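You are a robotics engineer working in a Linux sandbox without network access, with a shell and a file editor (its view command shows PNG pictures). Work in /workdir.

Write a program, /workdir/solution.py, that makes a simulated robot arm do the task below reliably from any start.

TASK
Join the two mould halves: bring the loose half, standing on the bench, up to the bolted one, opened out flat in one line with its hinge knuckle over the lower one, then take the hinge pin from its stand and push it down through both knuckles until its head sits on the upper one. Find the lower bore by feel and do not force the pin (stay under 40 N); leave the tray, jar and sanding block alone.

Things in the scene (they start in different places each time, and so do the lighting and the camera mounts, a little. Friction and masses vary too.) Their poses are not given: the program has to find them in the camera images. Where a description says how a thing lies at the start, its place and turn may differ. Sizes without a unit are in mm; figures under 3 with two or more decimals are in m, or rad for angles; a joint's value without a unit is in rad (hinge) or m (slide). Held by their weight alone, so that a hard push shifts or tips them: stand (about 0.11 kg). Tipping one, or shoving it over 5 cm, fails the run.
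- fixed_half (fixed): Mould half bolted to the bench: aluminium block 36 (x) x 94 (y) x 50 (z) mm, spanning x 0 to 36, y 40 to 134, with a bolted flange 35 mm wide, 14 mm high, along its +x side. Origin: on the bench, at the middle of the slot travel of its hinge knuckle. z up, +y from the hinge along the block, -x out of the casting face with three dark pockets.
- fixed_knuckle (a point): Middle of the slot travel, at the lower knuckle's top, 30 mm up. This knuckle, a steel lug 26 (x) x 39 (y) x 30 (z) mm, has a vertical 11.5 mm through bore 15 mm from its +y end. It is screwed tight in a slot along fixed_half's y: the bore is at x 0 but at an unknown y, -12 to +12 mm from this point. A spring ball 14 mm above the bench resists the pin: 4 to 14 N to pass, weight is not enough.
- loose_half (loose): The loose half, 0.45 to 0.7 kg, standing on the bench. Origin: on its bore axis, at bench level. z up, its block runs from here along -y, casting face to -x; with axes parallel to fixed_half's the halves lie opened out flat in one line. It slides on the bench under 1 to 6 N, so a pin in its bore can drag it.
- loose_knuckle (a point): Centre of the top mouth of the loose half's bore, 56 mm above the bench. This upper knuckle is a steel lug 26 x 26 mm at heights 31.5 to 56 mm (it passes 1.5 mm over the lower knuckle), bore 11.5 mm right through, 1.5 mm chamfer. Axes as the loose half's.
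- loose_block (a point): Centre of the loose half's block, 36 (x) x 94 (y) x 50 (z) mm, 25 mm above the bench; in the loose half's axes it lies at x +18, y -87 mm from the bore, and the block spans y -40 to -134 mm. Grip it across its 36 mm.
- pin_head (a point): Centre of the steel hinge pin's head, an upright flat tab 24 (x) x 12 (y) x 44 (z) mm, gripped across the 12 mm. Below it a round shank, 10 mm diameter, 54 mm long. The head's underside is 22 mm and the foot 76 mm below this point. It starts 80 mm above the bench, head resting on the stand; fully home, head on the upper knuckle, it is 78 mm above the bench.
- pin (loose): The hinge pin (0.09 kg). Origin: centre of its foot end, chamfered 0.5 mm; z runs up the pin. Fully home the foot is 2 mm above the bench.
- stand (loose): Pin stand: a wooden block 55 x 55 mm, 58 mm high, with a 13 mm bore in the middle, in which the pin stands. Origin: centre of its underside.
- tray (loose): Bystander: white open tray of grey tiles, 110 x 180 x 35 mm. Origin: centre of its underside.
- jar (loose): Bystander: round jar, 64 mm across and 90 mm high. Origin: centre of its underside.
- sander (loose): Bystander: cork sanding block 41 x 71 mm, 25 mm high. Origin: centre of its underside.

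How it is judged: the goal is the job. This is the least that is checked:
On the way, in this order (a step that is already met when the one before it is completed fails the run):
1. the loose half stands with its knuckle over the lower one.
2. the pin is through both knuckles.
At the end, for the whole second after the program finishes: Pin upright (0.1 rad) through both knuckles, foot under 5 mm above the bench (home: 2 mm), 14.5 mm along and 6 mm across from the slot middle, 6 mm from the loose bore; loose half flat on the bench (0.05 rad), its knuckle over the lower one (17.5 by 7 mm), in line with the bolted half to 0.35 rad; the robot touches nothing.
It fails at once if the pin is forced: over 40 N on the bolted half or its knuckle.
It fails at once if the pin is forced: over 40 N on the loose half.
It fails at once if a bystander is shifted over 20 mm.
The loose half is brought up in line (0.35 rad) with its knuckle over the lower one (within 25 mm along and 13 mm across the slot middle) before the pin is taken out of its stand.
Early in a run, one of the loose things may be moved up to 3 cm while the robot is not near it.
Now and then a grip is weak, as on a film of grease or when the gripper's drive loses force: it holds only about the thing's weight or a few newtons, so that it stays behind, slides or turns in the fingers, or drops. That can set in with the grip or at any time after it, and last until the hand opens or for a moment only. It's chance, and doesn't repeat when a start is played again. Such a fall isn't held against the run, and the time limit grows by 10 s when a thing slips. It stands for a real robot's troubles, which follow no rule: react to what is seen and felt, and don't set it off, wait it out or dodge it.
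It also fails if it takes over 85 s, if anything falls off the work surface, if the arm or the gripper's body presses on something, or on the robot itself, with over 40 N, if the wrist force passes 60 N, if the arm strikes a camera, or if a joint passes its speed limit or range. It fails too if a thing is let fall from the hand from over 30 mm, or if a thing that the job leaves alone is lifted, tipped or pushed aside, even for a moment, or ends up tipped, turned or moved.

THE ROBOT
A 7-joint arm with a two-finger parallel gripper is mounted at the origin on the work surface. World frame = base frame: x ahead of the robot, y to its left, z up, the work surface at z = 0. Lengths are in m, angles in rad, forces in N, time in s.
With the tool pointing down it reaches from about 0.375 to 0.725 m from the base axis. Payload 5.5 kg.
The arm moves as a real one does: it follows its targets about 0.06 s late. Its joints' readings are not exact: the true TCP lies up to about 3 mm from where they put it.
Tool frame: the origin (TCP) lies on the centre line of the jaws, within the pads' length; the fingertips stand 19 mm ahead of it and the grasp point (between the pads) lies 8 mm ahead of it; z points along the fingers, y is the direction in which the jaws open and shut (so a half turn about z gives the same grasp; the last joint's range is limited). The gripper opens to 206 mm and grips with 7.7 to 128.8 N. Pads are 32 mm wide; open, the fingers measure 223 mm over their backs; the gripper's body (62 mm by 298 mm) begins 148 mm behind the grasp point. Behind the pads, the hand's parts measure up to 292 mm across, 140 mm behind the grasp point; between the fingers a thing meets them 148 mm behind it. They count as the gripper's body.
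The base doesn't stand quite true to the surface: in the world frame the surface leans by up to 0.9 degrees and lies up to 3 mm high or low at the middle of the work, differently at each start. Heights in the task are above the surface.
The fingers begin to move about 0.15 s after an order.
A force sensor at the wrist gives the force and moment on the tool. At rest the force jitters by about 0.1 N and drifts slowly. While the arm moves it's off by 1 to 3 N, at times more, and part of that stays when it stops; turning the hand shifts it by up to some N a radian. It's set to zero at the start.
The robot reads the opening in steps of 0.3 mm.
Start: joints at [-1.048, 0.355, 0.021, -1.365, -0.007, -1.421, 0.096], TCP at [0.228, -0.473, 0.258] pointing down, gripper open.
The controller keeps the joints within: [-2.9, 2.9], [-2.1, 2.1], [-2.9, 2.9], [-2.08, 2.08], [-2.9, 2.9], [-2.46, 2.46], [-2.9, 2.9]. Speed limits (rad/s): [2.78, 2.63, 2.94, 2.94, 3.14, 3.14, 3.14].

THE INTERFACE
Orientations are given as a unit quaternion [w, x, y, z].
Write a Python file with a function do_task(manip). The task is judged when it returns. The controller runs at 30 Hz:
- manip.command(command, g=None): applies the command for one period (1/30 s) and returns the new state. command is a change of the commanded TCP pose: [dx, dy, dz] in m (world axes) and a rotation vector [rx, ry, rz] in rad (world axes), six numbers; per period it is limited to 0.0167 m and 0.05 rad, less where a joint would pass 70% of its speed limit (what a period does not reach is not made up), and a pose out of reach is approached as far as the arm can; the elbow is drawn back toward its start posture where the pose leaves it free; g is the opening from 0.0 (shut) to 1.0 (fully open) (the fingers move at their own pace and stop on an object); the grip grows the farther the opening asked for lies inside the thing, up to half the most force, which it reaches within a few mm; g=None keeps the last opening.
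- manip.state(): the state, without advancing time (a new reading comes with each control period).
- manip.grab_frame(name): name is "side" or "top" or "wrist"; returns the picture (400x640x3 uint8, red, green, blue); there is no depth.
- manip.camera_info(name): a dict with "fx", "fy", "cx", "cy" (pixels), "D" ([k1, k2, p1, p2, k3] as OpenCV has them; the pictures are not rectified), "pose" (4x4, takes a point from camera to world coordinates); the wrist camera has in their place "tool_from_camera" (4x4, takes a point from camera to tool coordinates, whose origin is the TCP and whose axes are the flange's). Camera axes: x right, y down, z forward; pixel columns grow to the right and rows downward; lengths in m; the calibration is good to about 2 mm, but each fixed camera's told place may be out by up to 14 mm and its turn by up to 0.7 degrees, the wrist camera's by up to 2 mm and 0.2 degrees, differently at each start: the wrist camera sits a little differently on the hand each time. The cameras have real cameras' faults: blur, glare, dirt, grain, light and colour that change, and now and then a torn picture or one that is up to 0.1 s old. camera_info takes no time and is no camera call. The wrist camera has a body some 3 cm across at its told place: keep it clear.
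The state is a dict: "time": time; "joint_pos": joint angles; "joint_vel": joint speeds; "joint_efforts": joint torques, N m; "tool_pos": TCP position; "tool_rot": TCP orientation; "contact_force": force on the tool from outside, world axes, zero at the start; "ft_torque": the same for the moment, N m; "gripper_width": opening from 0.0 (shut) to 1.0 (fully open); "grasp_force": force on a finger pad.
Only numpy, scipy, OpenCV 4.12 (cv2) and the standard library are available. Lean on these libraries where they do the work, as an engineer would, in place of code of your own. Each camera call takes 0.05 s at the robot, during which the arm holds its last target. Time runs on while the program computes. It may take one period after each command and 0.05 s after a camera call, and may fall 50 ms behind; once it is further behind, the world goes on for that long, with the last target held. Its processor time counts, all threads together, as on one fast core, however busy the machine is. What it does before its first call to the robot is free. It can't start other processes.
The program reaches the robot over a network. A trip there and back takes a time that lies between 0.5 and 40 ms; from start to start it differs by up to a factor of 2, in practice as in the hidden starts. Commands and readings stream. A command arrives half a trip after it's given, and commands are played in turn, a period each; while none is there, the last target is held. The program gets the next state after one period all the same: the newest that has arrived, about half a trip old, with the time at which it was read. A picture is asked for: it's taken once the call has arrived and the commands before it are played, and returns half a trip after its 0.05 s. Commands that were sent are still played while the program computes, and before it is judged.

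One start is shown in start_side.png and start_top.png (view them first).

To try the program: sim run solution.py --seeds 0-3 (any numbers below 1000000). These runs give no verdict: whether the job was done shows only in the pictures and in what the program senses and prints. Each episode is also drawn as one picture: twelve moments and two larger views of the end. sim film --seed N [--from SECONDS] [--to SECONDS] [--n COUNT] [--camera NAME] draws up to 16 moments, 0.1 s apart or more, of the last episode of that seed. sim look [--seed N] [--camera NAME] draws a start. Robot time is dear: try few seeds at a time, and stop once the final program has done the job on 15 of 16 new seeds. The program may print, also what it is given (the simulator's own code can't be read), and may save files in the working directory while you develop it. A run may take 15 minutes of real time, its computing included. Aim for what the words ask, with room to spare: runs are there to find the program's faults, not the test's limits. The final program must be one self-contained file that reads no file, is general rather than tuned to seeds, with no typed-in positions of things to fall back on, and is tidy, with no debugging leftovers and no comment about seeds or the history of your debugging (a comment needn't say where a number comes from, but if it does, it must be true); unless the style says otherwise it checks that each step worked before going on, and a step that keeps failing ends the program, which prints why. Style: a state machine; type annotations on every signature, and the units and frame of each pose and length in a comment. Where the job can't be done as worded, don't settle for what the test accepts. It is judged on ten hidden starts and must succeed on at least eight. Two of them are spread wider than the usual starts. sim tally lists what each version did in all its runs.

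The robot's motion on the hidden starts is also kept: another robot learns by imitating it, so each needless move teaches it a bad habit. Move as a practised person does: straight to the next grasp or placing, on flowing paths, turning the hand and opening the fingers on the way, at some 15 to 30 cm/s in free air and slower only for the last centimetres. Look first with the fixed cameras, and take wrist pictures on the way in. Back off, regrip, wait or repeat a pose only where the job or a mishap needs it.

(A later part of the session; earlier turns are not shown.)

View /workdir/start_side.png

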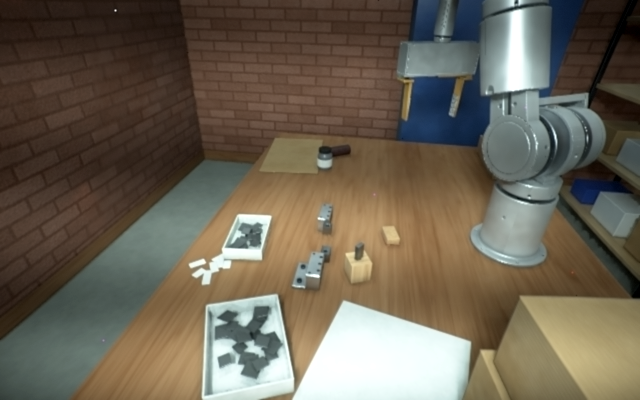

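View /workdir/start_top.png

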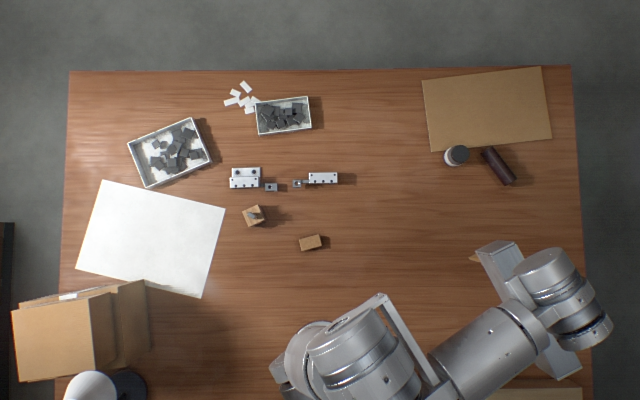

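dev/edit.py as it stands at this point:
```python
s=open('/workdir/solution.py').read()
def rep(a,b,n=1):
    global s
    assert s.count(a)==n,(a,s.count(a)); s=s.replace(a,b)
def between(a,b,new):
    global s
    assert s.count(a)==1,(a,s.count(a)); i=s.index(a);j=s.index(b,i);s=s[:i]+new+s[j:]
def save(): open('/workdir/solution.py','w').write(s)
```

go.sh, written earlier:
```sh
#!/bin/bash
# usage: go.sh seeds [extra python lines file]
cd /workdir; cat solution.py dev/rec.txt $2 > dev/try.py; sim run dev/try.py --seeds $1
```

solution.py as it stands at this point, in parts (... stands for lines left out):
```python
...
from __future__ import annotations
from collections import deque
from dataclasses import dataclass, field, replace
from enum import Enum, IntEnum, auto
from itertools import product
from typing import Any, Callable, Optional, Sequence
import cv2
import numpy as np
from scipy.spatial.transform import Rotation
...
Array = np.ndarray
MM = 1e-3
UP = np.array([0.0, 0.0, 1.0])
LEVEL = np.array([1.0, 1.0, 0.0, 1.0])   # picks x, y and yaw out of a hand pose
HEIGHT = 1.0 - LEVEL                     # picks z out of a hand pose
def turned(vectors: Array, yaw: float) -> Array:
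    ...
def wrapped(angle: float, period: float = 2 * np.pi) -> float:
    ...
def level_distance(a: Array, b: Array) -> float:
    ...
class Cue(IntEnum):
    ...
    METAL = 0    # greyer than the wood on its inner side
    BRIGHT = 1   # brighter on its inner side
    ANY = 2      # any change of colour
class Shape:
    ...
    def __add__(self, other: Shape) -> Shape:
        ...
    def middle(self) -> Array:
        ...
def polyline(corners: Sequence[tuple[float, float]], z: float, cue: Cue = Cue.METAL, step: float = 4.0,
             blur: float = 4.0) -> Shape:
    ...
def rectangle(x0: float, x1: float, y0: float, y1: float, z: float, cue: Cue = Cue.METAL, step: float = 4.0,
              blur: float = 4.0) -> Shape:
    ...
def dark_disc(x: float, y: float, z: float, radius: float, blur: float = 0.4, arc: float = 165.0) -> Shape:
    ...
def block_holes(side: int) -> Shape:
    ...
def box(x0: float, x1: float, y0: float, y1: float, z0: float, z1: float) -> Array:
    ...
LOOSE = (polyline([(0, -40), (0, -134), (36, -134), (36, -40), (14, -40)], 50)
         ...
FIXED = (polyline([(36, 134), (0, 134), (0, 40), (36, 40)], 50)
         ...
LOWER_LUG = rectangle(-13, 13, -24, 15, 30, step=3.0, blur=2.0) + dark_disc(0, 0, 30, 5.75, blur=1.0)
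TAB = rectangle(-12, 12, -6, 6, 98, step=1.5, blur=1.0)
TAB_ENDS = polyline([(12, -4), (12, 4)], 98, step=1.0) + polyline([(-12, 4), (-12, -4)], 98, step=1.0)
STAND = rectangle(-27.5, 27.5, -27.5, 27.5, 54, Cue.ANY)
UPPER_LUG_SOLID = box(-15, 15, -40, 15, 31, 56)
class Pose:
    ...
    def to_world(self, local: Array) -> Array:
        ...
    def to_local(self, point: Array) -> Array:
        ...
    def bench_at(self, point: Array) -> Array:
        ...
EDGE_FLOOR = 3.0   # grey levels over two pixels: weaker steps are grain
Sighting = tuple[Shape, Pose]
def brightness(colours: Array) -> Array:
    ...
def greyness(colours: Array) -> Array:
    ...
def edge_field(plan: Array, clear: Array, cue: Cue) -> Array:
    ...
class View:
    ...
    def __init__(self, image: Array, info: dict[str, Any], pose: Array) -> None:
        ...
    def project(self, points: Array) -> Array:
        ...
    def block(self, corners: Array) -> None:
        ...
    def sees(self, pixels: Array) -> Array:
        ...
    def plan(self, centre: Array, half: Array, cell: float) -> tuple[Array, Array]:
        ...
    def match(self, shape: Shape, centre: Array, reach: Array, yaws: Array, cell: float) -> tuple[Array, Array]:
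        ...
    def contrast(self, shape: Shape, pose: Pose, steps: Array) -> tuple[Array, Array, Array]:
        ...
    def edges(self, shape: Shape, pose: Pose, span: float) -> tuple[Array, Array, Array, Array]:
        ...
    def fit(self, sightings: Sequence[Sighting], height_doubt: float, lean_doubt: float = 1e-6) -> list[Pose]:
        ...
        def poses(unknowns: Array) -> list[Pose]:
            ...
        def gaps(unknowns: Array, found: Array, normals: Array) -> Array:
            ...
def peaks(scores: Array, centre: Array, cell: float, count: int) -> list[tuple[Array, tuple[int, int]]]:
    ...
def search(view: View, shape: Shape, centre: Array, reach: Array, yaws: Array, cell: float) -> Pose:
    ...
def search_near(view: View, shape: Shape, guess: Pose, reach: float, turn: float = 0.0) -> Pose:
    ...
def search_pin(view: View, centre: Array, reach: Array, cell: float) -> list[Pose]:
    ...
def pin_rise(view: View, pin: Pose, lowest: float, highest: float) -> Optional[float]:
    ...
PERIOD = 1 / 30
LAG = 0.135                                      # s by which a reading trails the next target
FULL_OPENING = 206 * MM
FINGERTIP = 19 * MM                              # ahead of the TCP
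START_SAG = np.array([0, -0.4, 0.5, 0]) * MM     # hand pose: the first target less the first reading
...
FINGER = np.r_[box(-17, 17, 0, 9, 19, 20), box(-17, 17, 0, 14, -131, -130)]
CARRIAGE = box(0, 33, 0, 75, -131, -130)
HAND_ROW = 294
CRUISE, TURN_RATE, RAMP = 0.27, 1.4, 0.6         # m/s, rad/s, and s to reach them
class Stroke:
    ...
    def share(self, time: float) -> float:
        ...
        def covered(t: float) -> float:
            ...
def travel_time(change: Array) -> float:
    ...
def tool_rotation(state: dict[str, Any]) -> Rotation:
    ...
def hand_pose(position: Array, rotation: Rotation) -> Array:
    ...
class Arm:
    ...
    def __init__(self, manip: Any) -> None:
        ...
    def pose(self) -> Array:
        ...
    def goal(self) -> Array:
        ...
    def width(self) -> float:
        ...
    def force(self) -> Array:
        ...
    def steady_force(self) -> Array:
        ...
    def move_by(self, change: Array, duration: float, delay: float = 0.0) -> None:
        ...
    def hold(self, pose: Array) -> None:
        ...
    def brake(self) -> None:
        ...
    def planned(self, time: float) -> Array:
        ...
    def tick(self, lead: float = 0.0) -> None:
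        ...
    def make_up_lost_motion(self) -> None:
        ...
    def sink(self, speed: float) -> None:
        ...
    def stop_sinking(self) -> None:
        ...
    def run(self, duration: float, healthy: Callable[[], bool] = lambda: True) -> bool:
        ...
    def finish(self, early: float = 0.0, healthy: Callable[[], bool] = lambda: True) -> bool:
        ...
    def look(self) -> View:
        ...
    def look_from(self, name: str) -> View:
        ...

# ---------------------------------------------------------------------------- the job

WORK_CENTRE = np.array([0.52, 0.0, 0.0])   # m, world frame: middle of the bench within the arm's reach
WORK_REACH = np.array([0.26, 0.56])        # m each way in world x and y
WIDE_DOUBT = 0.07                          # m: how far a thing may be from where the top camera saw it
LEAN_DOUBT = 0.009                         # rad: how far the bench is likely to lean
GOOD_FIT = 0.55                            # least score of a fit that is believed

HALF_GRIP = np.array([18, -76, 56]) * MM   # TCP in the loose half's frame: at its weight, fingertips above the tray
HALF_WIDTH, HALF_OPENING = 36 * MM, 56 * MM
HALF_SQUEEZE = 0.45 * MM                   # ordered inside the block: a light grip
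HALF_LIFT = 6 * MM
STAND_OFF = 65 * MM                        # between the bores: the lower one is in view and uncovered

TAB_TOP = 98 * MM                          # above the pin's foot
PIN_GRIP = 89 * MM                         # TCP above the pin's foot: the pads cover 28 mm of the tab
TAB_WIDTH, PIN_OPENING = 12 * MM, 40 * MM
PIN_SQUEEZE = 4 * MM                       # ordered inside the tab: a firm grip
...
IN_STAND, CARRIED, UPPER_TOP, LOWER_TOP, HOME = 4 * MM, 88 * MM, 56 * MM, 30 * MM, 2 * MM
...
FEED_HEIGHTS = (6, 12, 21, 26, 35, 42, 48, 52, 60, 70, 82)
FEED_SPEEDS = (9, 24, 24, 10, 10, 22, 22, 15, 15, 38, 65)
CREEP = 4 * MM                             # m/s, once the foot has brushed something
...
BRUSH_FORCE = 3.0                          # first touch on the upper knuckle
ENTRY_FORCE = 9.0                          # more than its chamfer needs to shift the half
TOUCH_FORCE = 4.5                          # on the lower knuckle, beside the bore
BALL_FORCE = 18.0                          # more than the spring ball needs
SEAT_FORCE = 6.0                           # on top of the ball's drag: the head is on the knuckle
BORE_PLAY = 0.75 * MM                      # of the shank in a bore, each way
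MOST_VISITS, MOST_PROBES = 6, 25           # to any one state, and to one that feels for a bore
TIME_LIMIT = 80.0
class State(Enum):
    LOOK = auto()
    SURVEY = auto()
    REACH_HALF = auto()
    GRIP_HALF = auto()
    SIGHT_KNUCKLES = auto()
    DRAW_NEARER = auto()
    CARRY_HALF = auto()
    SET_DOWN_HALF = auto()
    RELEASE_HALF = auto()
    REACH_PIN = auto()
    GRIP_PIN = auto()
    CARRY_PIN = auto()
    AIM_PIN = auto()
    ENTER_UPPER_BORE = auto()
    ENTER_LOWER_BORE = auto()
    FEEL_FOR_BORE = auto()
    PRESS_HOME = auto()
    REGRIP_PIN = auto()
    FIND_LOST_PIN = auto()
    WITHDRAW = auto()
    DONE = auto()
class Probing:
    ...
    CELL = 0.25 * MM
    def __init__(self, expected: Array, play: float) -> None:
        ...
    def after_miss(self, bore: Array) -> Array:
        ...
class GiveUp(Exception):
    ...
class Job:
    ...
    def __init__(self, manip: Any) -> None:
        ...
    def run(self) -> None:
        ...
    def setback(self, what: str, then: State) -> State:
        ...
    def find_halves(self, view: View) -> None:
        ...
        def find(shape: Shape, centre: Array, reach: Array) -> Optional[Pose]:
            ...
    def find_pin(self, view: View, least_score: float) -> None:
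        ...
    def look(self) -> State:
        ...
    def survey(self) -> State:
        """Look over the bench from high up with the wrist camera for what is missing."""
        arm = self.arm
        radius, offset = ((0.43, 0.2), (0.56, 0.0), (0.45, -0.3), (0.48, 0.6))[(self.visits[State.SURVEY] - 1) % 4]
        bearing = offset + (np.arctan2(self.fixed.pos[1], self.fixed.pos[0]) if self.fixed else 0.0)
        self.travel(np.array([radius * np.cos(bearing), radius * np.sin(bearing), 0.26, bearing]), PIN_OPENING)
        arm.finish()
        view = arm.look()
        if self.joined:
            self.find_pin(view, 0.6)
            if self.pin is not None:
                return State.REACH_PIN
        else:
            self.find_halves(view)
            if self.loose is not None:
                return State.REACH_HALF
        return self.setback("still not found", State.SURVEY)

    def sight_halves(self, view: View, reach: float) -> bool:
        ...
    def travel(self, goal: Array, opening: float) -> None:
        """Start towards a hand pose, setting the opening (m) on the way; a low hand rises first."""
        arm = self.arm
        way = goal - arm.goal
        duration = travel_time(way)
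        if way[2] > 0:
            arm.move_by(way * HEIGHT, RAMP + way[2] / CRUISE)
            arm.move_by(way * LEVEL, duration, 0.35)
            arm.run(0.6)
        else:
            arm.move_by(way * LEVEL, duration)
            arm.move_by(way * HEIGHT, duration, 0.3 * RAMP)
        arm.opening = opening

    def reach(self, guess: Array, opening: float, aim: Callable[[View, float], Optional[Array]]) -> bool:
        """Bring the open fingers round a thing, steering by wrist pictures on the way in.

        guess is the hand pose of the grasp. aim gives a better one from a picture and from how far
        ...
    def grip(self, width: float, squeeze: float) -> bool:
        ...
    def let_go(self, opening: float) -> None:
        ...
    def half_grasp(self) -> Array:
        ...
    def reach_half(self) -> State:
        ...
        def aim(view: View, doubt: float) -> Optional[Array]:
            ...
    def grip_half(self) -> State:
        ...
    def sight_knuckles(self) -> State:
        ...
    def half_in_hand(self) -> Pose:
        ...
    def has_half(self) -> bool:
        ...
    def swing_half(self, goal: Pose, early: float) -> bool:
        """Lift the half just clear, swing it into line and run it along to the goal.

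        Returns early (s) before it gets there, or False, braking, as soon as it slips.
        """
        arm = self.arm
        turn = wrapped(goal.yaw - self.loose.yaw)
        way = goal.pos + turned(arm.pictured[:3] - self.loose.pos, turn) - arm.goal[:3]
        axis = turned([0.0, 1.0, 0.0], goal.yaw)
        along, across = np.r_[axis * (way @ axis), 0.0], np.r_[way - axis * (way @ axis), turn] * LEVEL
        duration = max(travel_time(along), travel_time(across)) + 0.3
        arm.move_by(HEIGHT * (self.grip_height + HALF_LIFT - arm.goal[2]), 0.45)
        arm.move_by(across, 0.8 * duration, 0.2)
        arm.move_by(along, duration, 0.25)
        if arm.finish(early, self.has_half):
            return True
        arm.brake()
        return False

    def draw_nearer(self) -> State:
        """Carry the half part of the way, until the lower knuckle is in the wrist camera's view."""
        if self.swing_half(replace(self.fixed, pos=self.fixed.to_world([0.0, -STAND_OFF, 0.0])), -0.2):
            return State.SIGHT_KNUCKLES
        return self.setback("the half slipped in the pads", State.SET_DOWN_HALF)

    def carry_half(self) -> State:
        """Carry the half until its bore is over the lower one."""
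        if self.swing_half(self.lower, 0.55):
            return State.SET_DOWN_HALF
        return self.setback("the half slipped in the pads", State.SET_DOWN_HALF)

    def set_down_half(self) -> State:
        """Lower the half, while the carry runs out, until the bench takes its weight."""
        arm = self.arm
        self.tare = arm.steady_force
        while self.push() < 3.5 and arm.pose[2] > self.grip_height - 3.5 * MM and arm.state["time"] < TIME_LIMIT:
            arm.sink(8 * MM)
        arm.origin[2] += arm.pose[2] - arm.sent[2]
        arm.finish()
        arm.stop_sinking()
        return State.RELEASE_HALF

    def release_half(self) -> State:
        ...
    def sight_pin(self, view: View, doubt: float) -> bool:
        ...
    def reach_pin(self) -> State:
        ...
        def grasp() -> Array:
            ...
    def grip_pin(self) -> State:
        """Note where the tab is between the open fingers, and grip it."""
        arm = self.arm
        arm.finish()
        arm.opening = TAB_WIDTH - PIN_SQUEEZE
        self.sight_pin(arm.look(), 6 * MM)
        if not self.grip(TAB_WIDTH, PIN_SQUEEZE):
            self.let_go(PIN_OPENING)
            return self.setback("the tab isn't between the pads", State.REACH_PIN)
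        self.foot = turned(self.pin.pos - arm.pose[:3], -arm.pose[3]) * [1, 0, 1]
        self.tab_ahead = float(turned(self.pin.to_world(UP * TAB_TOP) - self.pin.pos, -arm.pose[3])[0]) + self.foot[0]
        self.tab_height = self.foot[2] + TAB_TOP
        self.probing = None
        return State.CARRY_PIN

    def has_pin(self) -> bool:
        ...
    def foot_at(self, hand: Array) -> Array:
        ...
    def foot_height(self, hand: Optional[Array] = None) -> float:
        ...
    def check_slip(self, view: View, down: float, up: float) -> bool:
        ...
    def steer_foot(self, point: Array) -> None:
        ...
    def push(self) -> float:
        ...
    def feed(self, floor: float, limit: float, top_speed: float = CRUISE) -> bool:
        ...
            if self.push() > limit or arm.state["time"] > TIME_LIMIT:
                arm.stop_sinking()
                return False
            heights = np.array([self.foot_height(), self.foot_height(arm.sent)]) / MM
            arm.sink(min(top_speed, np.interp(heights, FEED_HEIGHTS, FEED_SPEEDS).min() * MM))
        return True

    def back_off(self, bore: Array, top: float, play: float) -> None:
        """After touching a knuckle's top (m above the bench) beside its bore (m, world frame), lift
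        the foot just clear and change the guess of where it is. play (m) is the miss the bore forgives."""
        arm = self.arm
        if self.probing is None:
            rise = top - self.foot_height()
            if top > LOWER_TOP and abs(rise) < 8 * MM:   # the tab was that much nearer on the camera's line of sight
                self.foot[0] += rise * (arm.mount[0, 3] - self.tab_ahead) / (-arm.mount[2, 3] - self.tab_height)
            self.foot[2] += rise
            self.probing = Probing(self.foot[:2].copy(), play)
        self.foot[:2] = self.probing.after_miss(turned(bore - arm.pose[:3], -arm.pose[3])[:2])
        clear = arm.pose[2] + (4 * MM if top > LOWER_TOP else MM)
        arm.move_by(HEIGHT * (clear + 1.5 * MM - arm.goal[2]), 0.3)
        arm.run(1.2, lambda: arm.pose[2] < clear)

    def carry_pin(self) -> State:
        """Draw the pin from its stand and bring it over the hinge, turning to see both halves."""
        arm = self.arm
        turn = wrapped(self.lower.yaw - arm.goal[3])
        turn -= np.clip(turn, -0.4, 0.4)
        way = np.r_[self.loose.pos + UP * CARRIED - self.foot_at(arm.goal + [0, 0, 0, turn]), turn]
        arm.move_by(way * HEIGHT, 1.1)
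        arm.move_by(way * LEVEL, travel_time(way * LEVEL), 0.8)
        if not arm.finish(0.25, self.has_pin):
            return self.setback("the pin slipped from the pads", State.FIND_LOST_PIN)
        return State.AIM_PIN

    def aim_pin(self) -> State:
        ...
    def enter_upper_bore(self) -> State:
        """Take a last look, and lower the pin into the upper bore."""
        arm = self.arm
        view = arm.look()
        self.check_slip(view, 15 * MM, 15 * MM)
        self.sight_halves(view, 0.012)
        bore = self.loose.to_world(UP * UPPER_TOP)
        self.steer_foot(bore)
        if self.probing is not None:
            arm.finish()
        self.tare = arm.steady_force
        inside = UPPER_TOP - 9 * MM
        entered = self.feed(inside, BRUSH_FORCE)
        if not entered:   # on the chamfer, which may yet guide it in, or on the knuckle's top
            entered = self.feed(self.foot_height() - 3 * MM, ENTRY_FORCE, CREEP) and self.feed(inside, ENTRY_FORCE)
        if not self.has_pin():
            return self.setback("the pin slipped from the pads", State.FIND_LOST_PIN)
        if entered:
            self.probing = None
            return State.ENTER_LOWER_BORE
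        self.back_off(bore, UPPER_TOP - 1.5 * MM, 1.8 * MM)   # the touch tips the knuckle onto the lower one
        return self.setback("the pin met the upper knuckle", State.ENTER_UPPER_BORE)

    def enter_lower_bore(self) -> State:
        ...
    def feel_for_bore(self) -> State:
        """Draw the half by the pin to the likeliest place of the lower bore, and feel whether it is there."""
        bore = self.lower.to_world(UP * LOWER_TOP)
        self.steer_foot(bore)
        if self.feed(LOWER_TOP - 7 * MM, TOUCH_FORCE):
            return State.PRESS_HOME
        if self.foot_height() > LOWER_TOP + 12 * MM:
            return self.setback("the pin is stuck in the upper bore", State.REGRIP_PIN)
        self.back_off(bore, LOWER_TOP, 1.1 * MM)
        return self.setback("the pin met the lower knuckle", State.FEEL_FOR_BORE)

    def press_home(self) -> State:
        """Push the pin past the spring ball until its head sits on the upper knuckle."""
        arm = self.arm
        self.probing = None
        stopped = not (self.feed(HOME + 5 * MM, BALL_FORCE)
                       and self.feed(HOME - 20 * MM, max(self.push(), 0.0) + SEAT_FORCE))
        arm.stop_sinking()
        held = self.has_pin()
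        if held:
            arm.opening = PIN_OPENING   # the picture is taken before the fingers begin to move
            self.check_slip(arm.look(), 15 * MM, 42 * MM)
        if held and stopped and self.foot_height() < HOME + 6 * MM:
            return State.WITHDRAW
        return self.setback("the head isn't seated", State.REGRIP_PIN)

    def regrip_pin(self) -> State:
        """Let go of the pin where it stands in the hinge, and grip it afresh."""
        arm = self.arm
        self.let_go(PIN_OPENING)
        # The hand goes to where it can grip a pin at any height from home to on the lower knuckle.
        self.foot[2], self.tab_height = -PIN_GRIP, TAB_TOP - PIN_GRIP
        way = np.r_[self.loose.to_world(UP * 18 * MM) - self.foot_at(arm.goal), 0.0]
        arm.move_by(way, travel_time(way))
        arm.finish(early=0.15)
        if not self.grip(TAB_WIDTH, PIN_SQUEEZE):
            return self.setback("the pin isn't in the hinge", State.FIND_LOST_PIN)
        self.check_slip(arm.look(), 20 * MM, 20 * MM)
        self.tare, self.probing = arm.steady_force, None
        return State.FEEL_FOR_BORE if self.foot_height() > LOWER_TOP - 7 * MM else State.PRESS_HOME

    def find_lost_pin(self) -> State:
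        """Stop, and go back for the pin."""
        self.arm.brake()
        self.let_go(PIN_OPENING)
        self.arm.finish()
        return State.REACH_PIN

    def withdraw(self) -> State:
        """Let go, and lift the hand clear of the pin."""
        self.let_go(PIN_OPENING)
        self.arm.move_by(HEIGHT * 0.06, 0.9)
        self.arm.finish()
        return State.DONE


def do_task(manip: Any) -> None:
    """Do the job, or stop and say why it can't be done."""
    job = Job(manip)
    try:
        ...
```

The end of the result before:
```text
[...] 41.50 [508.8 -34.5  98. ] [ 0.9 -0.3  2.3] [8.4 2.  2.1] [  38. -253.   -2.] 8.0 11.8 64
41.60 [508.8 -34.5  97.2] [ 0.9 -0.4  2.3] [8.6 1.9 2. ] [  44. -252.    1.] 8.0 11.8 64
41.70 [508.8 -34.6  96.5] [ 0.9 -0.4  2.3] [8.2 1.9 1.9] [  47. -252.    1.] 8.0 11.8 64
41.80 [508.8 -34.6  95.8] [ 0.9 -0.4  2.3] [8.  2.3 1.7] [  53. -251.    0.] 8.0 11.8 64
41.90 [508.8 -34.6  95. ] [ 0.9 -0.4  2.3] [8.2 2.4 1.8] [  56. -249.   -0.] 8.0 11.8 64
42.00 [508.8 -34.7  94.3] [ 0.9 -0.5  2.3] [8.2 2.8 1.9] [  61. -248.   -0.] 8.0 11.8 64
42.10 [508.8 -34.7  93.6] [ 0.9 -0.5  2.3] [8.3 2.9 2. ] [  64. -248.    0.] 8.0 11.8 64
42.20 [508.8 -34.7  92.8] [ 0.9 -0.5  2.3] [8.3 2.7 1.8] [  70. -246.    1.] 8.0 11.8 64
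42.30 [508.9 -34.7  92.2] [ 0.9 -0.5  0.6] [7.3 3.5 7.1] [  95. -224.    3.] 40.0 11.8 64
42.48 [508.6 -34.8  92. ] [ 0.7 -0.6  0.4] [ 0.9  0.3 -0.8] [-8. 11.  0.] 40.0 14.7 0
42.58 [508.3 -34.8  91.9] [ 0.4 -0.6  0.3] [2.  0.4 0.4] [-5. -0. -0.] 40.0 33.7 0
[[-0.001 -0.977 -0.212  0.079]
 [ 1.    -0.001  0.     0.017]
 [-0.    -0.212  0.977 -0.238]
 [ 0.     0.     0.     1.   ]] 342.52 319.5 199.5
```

```bash
cd /workdir/dev && ls; ls ../pics | head -80 | tr '\n' ' '; cat t_top.py util.py replay.py
```

```text
calib.py
ctl0.txt
data
edit.py
geo.py
go.sh
head.txt
inhand.py
inj_a.txt
inj_b.txt
looks
m0.png
m1.png
ov.py
pics
probe0.py
probe1.py
rec.txt
replay.py
show.py
standz.py
t_top.py
try.py
try0.py
util.py
vision.py
film_13_3.png film_13_4.png film_13_5.png film_13_6.png film_14_7.png film_15_11.png film_2_0.png film_3_1.png film_4_1.png film_5_0.png film_8_2.png film_8_3.png film_8_4.png film_9_0.png look_1.png look_2.png look_3.png look_4.png look_5.png look_6.png from replay import *
import glob
I=pickle.load(open('data/p1.pkl','rb'))[0]['top']
for f in sorted(glob.glob('looks/top_*.png'),key=lambda f:int(f[10:-4])):
    im=cv2.imread(f)[...,::-1];v=S.View(im,I,np.array(I['pose']));j=S.Job.__new__(S.Job);j.fixed=j.loose=j.pin=None
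    t=time.time();j.find_halves(v);t1=time.time()
    if j.loose is None: print(f,'MISSING',j.fixed);continue
    j.find_pin(v,.6);t2=time.time()
    print(f[10:-4],'%.2f %.2f'%(j.fixed.score,j.loose.score),j.fixed.to_local(j.loose.pos)[:2]*1e3,j.pin and (j.pin.pos[:2]*1e3).round(),[round(p.score,2) for p in S.search_pin(v,S.WORK_CENTRE,S.WORK_REACH,.0035)],'%.2f %.2f'%(t1-t,t2-t1))
import pickle,numpy as np,cv2
from scipy.spatial.transform import Rotation
def load(k): return pickle.load(open('/workdir/dev/data/run_%s.pkl'%k,'rb'))
def toolpose(b,a,lag=.05):
    sh=1-lag/max(a['time']-b['time'],lag);T=np.eye(4)
    T[:3,3]=(1-sh)*b['tool_pos']+sh*a['tool_pos']
    T[:3,:3]=Rotation.from_quat([b['tool_rot'],a['tool_rot']],scalar_first=True).mean([1-sh,sh]).as_matrix();return T
def overlay(im,v,items,c,h,k):
    x0,y0=int(c[0]-h),int(c[1]-h)
    o=cv2.warpAffine(im[...,::-1].copy(),np.array([[k,0,-x0*k],[0,k,-y0*k]],float),(2*h*k,2*h*k),flags=cv2.INTER_CUBIC)
    for sh,p in items:
        e,n,w=v.edge_offsets(sh,p,1.5)
        for u,ee,ww in zip(v.project(p.place(sh)),e,w):
            cv2.circle(o,tuple(np.int32((u-[x0,y0])*k)),1,(0,0,255),-1)
            if ww>.15: cv2.circle(o,tuple(np.int32((ee-[x0,y0])*k)),1,(0,255,0),-1)
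    return o
from ov import *
import time
np.set_printoptions(precision=1,suppress=True,linewidth=200)
class M:
    def __init__(s,I,f): s.I,s.f,s.st=I,f,f[2]
    def state(s): return s.st
    def camera_info(s,n): return s.I[n]
    def command(s,c,g=None): return s.st
    def grab_frame(s,n): s.st=s.f[3];return s.f[1]
def view(I,f,dy=0):
    a=S.Arm(M(I,f));a.mount[1,3]+=dy;return a.look(),a
def fmt(p): return '%s %.3f s%.2f'%(p.pos*1e3,p.yaw,p.score)
if __name__=='__main__':
  w=[]
  for k in sys.argv[1:]:
    I,fr,log=load(k);seen=set();print(k)
    for e in events(k)[::1]:
        if e[0]!='fit' or fr[e[1]][0]!='wrist': continue
        names=[x[0] for x in e[2]]
        if k=='eb8137' and e[1]>12: continue
        v,a=view(I,fr[e[1]]);P=[S.Pose(x[2]['pos'],x[2]['yaw']) for x in e[2]];t=time.time()
        if names==['tab']:
            g=S.search_pin(v,P[0].pos,np.full(2,.04),.002)[0];r=v.fit([(S.TAB,g)],.0005)
            w.append(crop(fr[e[1]][1],v,[(S.TAB,r[0])],v.project(r[0].to_world(S.TAB.points)).mean(0),45,txt='%s %d %.2f'%(k,e[1],r[0].score)));G=[g]
        else:
            G=[S.search_near(v,SH[n],p,.02,.06) for n,p in zip(names,P)]
            r=v.fit([(SH[n],g) for n,g in zip(names,G)],.001 if names==['lug'] else .004,.008 if len(names)>1 else 1e-6)
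        print(' ',e[1],' | '.join('%s r%.2f %s'%(n,g.score,fmt(p)) for n,g,p in zip(names,G,r)),r[0].lean*1e3 if len(r)>1 else '','%.0fms'%((time.time()-t)*1e3))
        if names==['lug'] and k not in seen:
            seen.add(k);im=fr[e[1]][1].copy();im[v.clear==0]//=2;w.append(crop(im,v,[],(300,220),110))
  sheet(w)
```

```bash
cd /workdir/dev && ls looks | tr '\n' ' '; python3 t_top.py; python3 - <<'E'
from replay import *
I,fr,log=load('08aa81b')
v=S.View(fr[0][1],I['top'],np.array(I['top']['pose']))
print([(p.pos[:2].round(3)*1e3,round(p.score,2)) for p in S.search_pin(v,S.WORK_CENTRE,S.WORK_REACH,.0035)])
v=S.View(fr[-1][1],I['side'],np.array(I['side']['pose']))
print(I['side']['pose'])
for i in (7,8,9,10):
    v,a=view(I,fr[i]);print(i,[(p.pos[:2].round(3)*1e3,round(p.score,2)) for p in S.search_pin(v,S.WORK_CENTRE,S.WORK_REACH,.0035)])
cv2.imwrite('m0.png',np.hstack([fr[0][1][...,::-1],fr[-1][1][...,::-1]]))
E
```

View /workdir/dev/m0.png

```text
top_0.png top_1.png top_10.png top_11.png top_12.png top_13.png top_14.png top_15.png top_16.png top_17.png top_18.png top_19.png top_2.png top_20.png top_21.png top_22.png top_23.png top_24.png top_25.png top_26.png top_27.png top_28.png top_29.png top_3.png top_30.png top_31.png top_32.png top_33.png top_34.png top_35.png top_36.png top_37.png top_38.png top_39.png top_4.png top_5.png top_6.png top_7.png top_8.png top_9.png 0 0.87 0.98 [ 17.2 -71. ] [548. 336.] [0.81, 0.54, 0.52, 0.51] 0.34 0.12
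1 0.89 0.96 [ -3.9 -62.7] [440. 186.] [0.89, 0.57, 0.57, 0.56] 0.39 0.11
2 0.98 0.93 [  8.4 -94.7] [454. 210.] [0.77, 0.6, 0.44, 0.43] 0.27 0.12
3 0.83 0.99 [ -4.8 -75.3] [422. 192.] [0.87, 0.63, 0.54, 0.52] 0.28 0.11
4 0.96 0.97 [ -3.8 -59. ] [408. 175.] [0.85, 0.53, 0.53, 0.52] 0.27 0.11
5 0.82 0.97 [ -4.3 -78.2] [415. 140.] [0.9, 0.57, 0.57, 0.5] 0.26 0.11
6 0.89 0.94 [  6.8 -70.6] [359. 273.] [0.72, 0.5, 0.48, 0.44] 0.28 0.11
7 0.91 0.96 [  15.  -101.8] [384. 266.] [0.88, 0.54, 0.54, 0.51] 0.27 0.11
8 0.85 0.97 [ -2.8 -77.9] [338. 287.] [0.84, 0.55, 0.54, 0.5] 0.27 0.10
9 0.93 0.94 [ 17.  -58.2] [338. 308.] [0.6, 0.48, 0.46, 0.45] 0.26 0.11
10 0.95 0.98 [-14.4 -65.7] [380. 175.] [0.81, 0.56, 0.56, 0.56] 0.26 0.11
11 0.86 1.00 [ 15.6 -95.1] None [0.51, 0.49, 0.49, 0.48] 0.28 0.11
12 0.96 0.98 [-11. -69.] [345. 259.] [0.82, 0.56, 0.54, 0.51] 0.27 0.11
13 0.87 0.98 [ 17.7 -69.6] [499. 161.] [0.78, 0.52, 0.47, 0.43] 0.27 0.11
14 0.95 0.94 [  2.5 -64.4] [342. 287.] [0.77, 0.51, 0.49, 0.48] 0.26 0.11
15 0.97 0.97 [-14.4 -64.3] [376. 150.] [0.86, 0.53, 0.52, 0.52] 0.25 0.11
16 0.99 0.97 [-19.1 -59.9] [352. 217.] [0.75, 0.5, 0.49, 0.46] 0.26 0.11
17 0.89 0.96 [ -4.8 -78.4] [429. 130.] [0.86, 0.59, 0.56, 0.54] 0.26 0.11
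18 0.85 0.96 [  1.2 -68.7] [517.  98.] [0.8, 0.53, 0.48, 0.46] 0.38 0.11
19 0.93 0.96 [  8.6 -61.1] [426. 332.] [0.76, 0.54, 0.52, 0.5] 0.26 0.10
20 0.96 0.98 [-17.2 -93.2] [496. 140.] [0.8, 0.61, 0.56, 0.52] 0.26 0.11
21 0.93 0.93 [ 17.5 -78.6] [513. 207.] [0.83, 0.54, 0.53, 0.51] 0.31 0.11
22 0.98 0.97 [ 19.8 -59.4] [492.  94.] [0.88, 0.62, 0.52, 0.52] 0.26 0.11
23 0.96 0.97 [ 16. -93.] [489. 164.] [0.86, 0.55, 0.54, 0.53] 0.25 0.11
24 0.97 0.96 [  2.2 -56.3] [401. 130.] [0.84, 0.55, 0.53, 0.52] 0.26 0.11
25 0.86 0.92 [-10.9 -48.8] [376. 228.] [0.84, 0.47, 0.45, 0.44] 0.26 0.11
26 0.84 0.94 [  2.7 -68.8] [352. 217.] [0.87, 0.52, 0.52, 0.51] 0.27 0.12
27 0.85 0.95 [ 12.4 -98.9] [384. 210.] [0.82, 0.56, 0.52, 0.52] 0.26 0.10
28 0.83 0.95 [ -6.6 -55.1] [541. 192.] [0.87, 0.58, 0.52, 0.51] 0.26 0.10
29 0.84 0.95 [-18.2 -84.6] [390. 108.] [0.85, 0.53, 0.52, 0.51] 0.24 0.10
30 0.91 0.98 [ 15.7 -87.3] [359. 276.] [0.8, 0.56, 0.52, 0.5] 0.28 0.11
31 0.95 0.97 [ -18.1 -100.8] [460. 234.] [0.8, 0.47, 0.45, 0.45] 0.26 0.11
32 0.98 0.96 [ 19.6 -54.6] [418. 116.] [0.71, 0.56, 0.55, 0.55] 0.27 0.11
33 0.97 0.96 [ -5.2 -66.2] [538. 234.] [0.82, 0.56, 0.52, 0.52] 0.26 0.11
34 0.95 0.92 [ 12.8 -54.2] [349. 210.] [0.81, 0.57, 0.52, 0.51] 0.26 0.11
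35 0.84 0.96 [-20.  -81.3] [376. 304.] [0.72, 0.54, 0.54, 0.52] 0.25 0.11
36 0.93 0.96 [  0.6 -76.5] [359. 266.] [0.82, 0.55, 0.53, 0.48] 0.26 0.11
37 0.89 0.91 [ -2. -54.] [478. 252.] [0.72, 0.54, 0.5, 0.45] 0.27 0.11
38 0.86 0.94 [-18.8 -57.4] [363. 238.] [0.87, 0.55, 0.5, 0.49] 0.26 0.11
39 1.00 0.96 [ 12.8 -96.2] [426. 287.] [0.78, 0.52, 0.51, 0.49] 0.27 0.11
[(array([695.,  42.]), 0.52), (array([ 604., -430.]), 0.5), (array([ 510., -238.]), 0.49), (array([ 604., -368.]), 0.49)]
[[-1.  -0.   0.1  0.5]
 [-0.1  0.5 -0.9  0.9]
 [-0.  -0.9 -0.5  0.7]
 [ 0.   0.   0.   1. ]]
7 [(array([366., 284.]), 0.57), (array([ 622., -357.]), 0.53), (array([ 594., -360.]), 0.51), (array([524., -10.]), 0.47)]
8 [(array([541., -28.]), 0.56), (array([748., 308.]), 0.49), (array([ 632., -364.]), 0.49), (array([ 517., -147.]), 0.48)]
9 [(array([723., 105.]), 0.47), (array([513., -46.]), 0.45), (array([524., -32.]), 0.43), (array([513., -98.]), 0.39)]
10 [(array([373., 287.]), 0.64), (array([569.,  60.]), 0.56), (array([583., 108.]), 0.48), (array([730.,  32.]), 0.47)]
```

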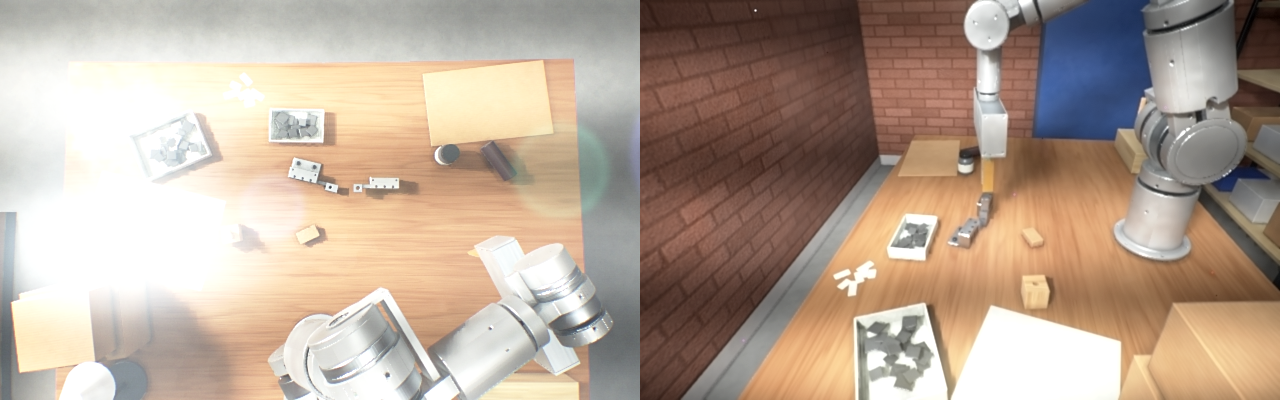

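```bash
cd /workdir/dev && python3 - <<'E'
from edit import *
between('''    def back_off(self''','''    def carry_pin(self)''','''    def lift_foot(self, clearance: float) -> None:
        """Raise the foot by at least clearance (m) off what it has touched."""
        arm = self.arm
        clear = arm.pose[2] + clearance
        arm.move_by(HEIGHT * (clear + 1.5 * MM - arm.goal[2]), 0.3)
        arm.run(1.2, lambda: arm.pose[2] < clear)

    def note_miss(self, hand: Array, bore: Array, top: float, play: float) -> None:
        """Change the guess of where the foot is, now that it has met a knuckle at this hand pose.

        top (m above the bench) is where it was stopped, and play (m) is the miss that the bore
        (m, world frame) forgives.
        """
        if self.probing is None:
            rise, camera = top - self.foot_height(hand), self.arm.mount[:3, 3]
            if top > LOWER_TOP and abs(rise) < 8 * MM:   # the tab was that much nearer along the line of sight
                self.foot[0] += rise * (camera[0] - self.tab_ahead) / (-camera[2] - self.tab_height)
            self.foot[2] += rise
            self.probing = Probing(self.foot[:2].copy(), play)
        self.foot[:2] = self.probing.after_miss(turned(bore - hand[:3], -hand[3])[:2])

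''')
rep('''            return self.setback("the pin slipped from the pads", State.FIND_LOST_PIN)
        if entered:
''','''            return self.setback("the pin slipped from the pads over the hinge", State.REGRIP_PIN)
        if entered:
''')
rep('''        self.back_off(bore, UPPER_TOP - 1.5 * MM, 1.8 * MM)   # the touch tips the knuckle onto the lower one
''','''        self.note_miss(arm.pose, bore, UPPER_TOP - 1.5 * MM, 1.8 * MM)   # the touch tips it onto the lower knuckle
        self.lift_foot(4 * MM)
''')
between('''        bore = self.lower.to_world(UP * LOWER_TOP)
''','''    def press_home(self)''','''        arm = self.arm
        bore = self.lower.to_world(UP * LOWER_TOP)
        self.steer_foot(bore)
        entered = self.feed(LOWER_TOP - 7 * MM, TOUCH_FORCE)
        hand = arm.pose
        if not entered:
            self.lift_foot(MM)
        if not self.has_pin() or self.check_slip(arm.look(), 28 * MM, 20 * MM):
            return self.setback("the pin has slid in the pads", State.REGRIP_PIN)
        if entered:
            return State.PRESS_HOME
        if self.foot_height(hand) > LOWER_TOP + 12 * MM:
            return self.setback("the pin is stuck in the upper bore", State.REGRIP_PIN)
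        self.note_miss(hand, bore, LOWER_TOP, 1.1 * MM)
        return self.setback("the pin met the lower knuckle", State.FEEL_FOR_BORE)

''')
between('''        self.let_go(PIN_OPENING)
        # The hand goes to where''','''    def find_lost_pin(self)''','''        arm.brake()
        self.let_go(PIN_OPENING)
        self.sight_halves(arm.look(), 0.012)
        # The hand goes to where it can grip a pin at any height from home to on the lower knuckle.
        self.foot, self.tab_ahead, self.tab_height = -UP * PIN_GRIP, 0.0, TAB_TOP - PIN_GRIP
        way = np.r_[self.loose.to_world(UP * 15 * MM) - self.foot_at(arm.goal), 0.0]
        arm.move_by(way, travel_time(way) + 0.2)
        arm.finish(early=-0.15)
        self.tare, self.probing = arm.steady_force, None
        if not self.grip(TAB_WIDTH, PIN_SQUEEZE):
            return self.setback("the pin isn't in the hinge", State.FIND_LOST_PIN)
        view, hand = arm.look(), arm.pictured
        if self.sight_halves(view, 0.008):
            self.foot[0] = self.tab_ahead = turned(self.loose.to_world(UP * UPPER_TOP) - hand[:3], -hand[3])[0]
        self.check_slip(view, 18 * MM, 20 * MM)
        return State.FEEL_FOR_BORE if self.foot_height() > LOWER_TOP - 7 * MM else State.PRESS_HOME

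''')
between('''        radius, offset = ((0.43, 0.2)''','''        arm.finish()
        view = arm.look()
        if self.joined''','''        # It starts ahead of the robot for the halves, and past the end of the bolted one for the pin.
        middle = self.fixed.to_world([0.0, 0.25, 0.0]) if self.joined else WORK_CENTRE
        radius, swing = SURVEY_SWEEP[(self.visits[State.SURVEY] - 1) % len(SURVEY_SWEEP)]
        bearing = np.arctan2(middle[1], middle[0]) + swing
        self.travel(np.array([radius * np.cos(bearing), radius * np.sin(bearing), 0.26, bearing]), PIN_OPENING)
''')
rep('''            self.find_pin(view, 0.6)
            if self.pin is not None:''','''            self.find_pin(view, 0.55)
            if self.pin is not None:''')
rep('''GOOD_FIT = 0.55                            # least score of a fit that is believed
''','''GOOD_FIT = 0.55                            # least score of a fit that is believed
SURVEY_SWEEP = ((0.42, 0.0), (0.42, -0.35), (0.54, 0.0), (0.42, 0.35), (0.45, -0.7))   # m from the base, rad round it
''')
rep('''            arm.sink(8 * MM)
''','''            arm.sink(np.interp((arm.pose[2] - self.grip_height) / MM, (1.5, 3.5), (5.0, 10.0)) * MM)
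''')
import edit; edit.save()
E
cat > inj_c.txt <<'E'
# fault injection: pin slides down in the carry; grip fails for a moment in the upper bore
TAG='c'
_cmd=_Rec.command; _J={}
def _c(s,c,g=None):
    j=_J.get('job'); t=s.m.state()['time']
    if j and j.visits[State.CARRY_PIN]==1 and j.visits[State.AIM_PIN]==0:
        _J.setdefault('t1',t)
        if t>_J['t1']+1.3 and _J.setdefault('n1',[0])[0]<1: _J['n1'][0]+=1; g=12.1e-3/FULL_OPENING
    if j and j.visits[State.FEEL_FOR_BORE]==1 and j.visits[State.REGRIP_PIN]==0 and j.foot_height()<.036 and _J.setdefault('n2',[0])[0]<6:
        _J['n2'][0]+=1; g=12.3e-3/FULL_OPENING
    return _cmd(s,c,g)
_Rec.command=_c
_i=Job.__init__
def _ii(self,m): _i(self,m); _J['job']=self
Job.__init__=_ii
_w=Job.withdraw
def _ww(self):
    r=_w(self); self.arm.run(.3); v=self.arm.look(); self.sight_halves(v,.01); self.arm.look_from('side'); return r
Job.withdraw=_ww
E
./go.sh 9 dev/inj_c.txt
```

```text
seed 9: ran (25.54 s, 0.33 s of it while the program computed)
  peaks (forces smoothed over 0.04 s; joint_speed as a share of its limit): {'wrist_N': 21.76, 'joint_speed': 0.6}
  printed:
       pic0 ? [656.4 -24.4  -0. ] 0.057 r0.61 s0.88 [-0.  0.]
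       pic0 L [676.9 -80.4  -0.1] -0.186 r0.60 s0.96 [-0.  0.]
    0.0 look dFz 0..0 
       pic1 L [664.2 -86.1   1.9] -0.172 r0.80 s0.84 [-0. -0.]
       pic2 L [664.1 -86.4  -0.9] -0.172 r0.88 s0.75 [-0.  0.]
    0.0 reach_half dFz -2..2 
    4.3 grip_half dFz -4..1 
       pic3 L [665.2 -86.4  -0.5] -0.174 r0.57 s0.84 [-0. -0.]
       pic3 lug [642.3 -25.5  -0.5] 0.042 r0.87 s0.80 [0. 0.]
    4.8 sight_knuckles dFz 0..3 grip 18 mounty -1.3
    4.9 carry_half dFz -4..0 
    5.7 set_down_half dFz -0..5 
       pic4 L [642.7 -25.7  -0.9] 0.058 r0.65 s0.79 [-0. -0.]
       pic4 L [642.7 -25.9  -1.5] 0.058 r0.79 s0.78 | F [642.5 -30.8  -1.5] 0.063 r0.47 s0.78 [-0.4 -3.2]
    6.9 release_half dFz -5..13 placed [ 0.4 -0.4 -1. ] slot 5.3
       pic5 tab [345.8 266.2   1.5] 2.618 r0.28 s0.00 [-0.  0.]
       pic6 tab [344.3 313.2   1.5] 2.659 r0.73 s0.81 [ 0. -0.]
       pic6 stand [344.3 312.1   1.7] 1.178 r0.48 s0.91 [0. 0.]
       pic7 tab [342.  314.1   1.6] 2.503 r0.69 s0.79 [0. 0.]
       pic7 stand [344.2 312.8   2. ] 1.186 r0.48 s0.83 [0. 0.]
       pic8 tab [344.6 312.8   1.7] 2.507 r0.65 s0.83 [ 0. -0.]
       pic8 stand [344.  312.4   3.5] 1.185 r0.50 s0.87 [0. 0.]
    7.3 reach_pin dFz -2..2 
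       pic9 tab [344.5 313.9   1.9] 2.570 r0.40 s0.94 [-0. -0.]
       pic9 stand [343.8 312.7   2.8] 1.182 r0.27 s0.85 [0. 0.]
    12.6 grip_pin dFz 0..6 foot [ -0.7   0.  -87.9] h 2.4
    13.1 carry_pin dFz -8..19 
       rise -0.5
       pic10 L [644.  -27.7  -1.4] 0.060 r0.82 s0.90 | F [643.8 -32.2  -1.4] 0.063 r0.80 s0.83 [-0.1 -6.8]
    15.9 aim_pin dFz -1..1 foot [ -0.7   0.  -87.9] h 69.1
       rise -0.5
       pic11 L [643.5 -26.9  -1.8] 0.058 r0.71 s0.83 | F [643.3 -31.4  -1.8] 0.063 r0.79 s0.83 [ 0. -6.]
    16.7 enter_upper_bore dFz -0..1 foot [ -0.7   0.  -87.9] h 47.0
       rise -0.5
       pic12 L [643.8 -26.9  -2. ] 0.056 r0.71 s0.86 | F [643.4 -31.5  -2. ] 0.063 r0.79 s0.82 [ 1.7 -8.5]
    18.0 enter_lower_bore dFz 0..0 foot [ -1.1   0.3 -87.9] h 45.1
       rise -19.0
    20.1 s: the pin has slid in the pads; next REGRIP_PIN
    18.1 feel_for_bore dFz -1..2 foot [  -1.1    0.3 -106.9] h 1.8
       pic14 L [642.  -27.1  -1.9] 0.077 r0.78 s0.84 | F [643.6 -31.4  -1.9] 0.065 r0.65 s0.77 [ 1.3 -6.6]
       pic15 L [642.  -27.1  -1.9] 0.076 r0.71 s0.83 | F [643.5 -31.3  -1.8] 0.064 r0.76 s0.78 [ 0.6 -6.3]
       rise -14.5
    20.1 regrip_pin dFz -2..0 foot [  -1.    -0.  -103.5] h 0.2
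       rise 0.0
    21.9 press_home dFz 0..8 foot [  -1.    -0.  -103.5] h -1.5
       pic17 L [642.  -27.4  -2.1] 0.077 r0.80 s0.84 | F [643.4 -31.5  -2. ] 0.063 r0.72 s0.81 [ 0.8 -7.7]
    22.7 withdraw dFz -8..0 
    done: the pin is home
    KEY e83226c
seed 9 drawn, picture: /workdir/pics/film_16_9.png
1 run
```

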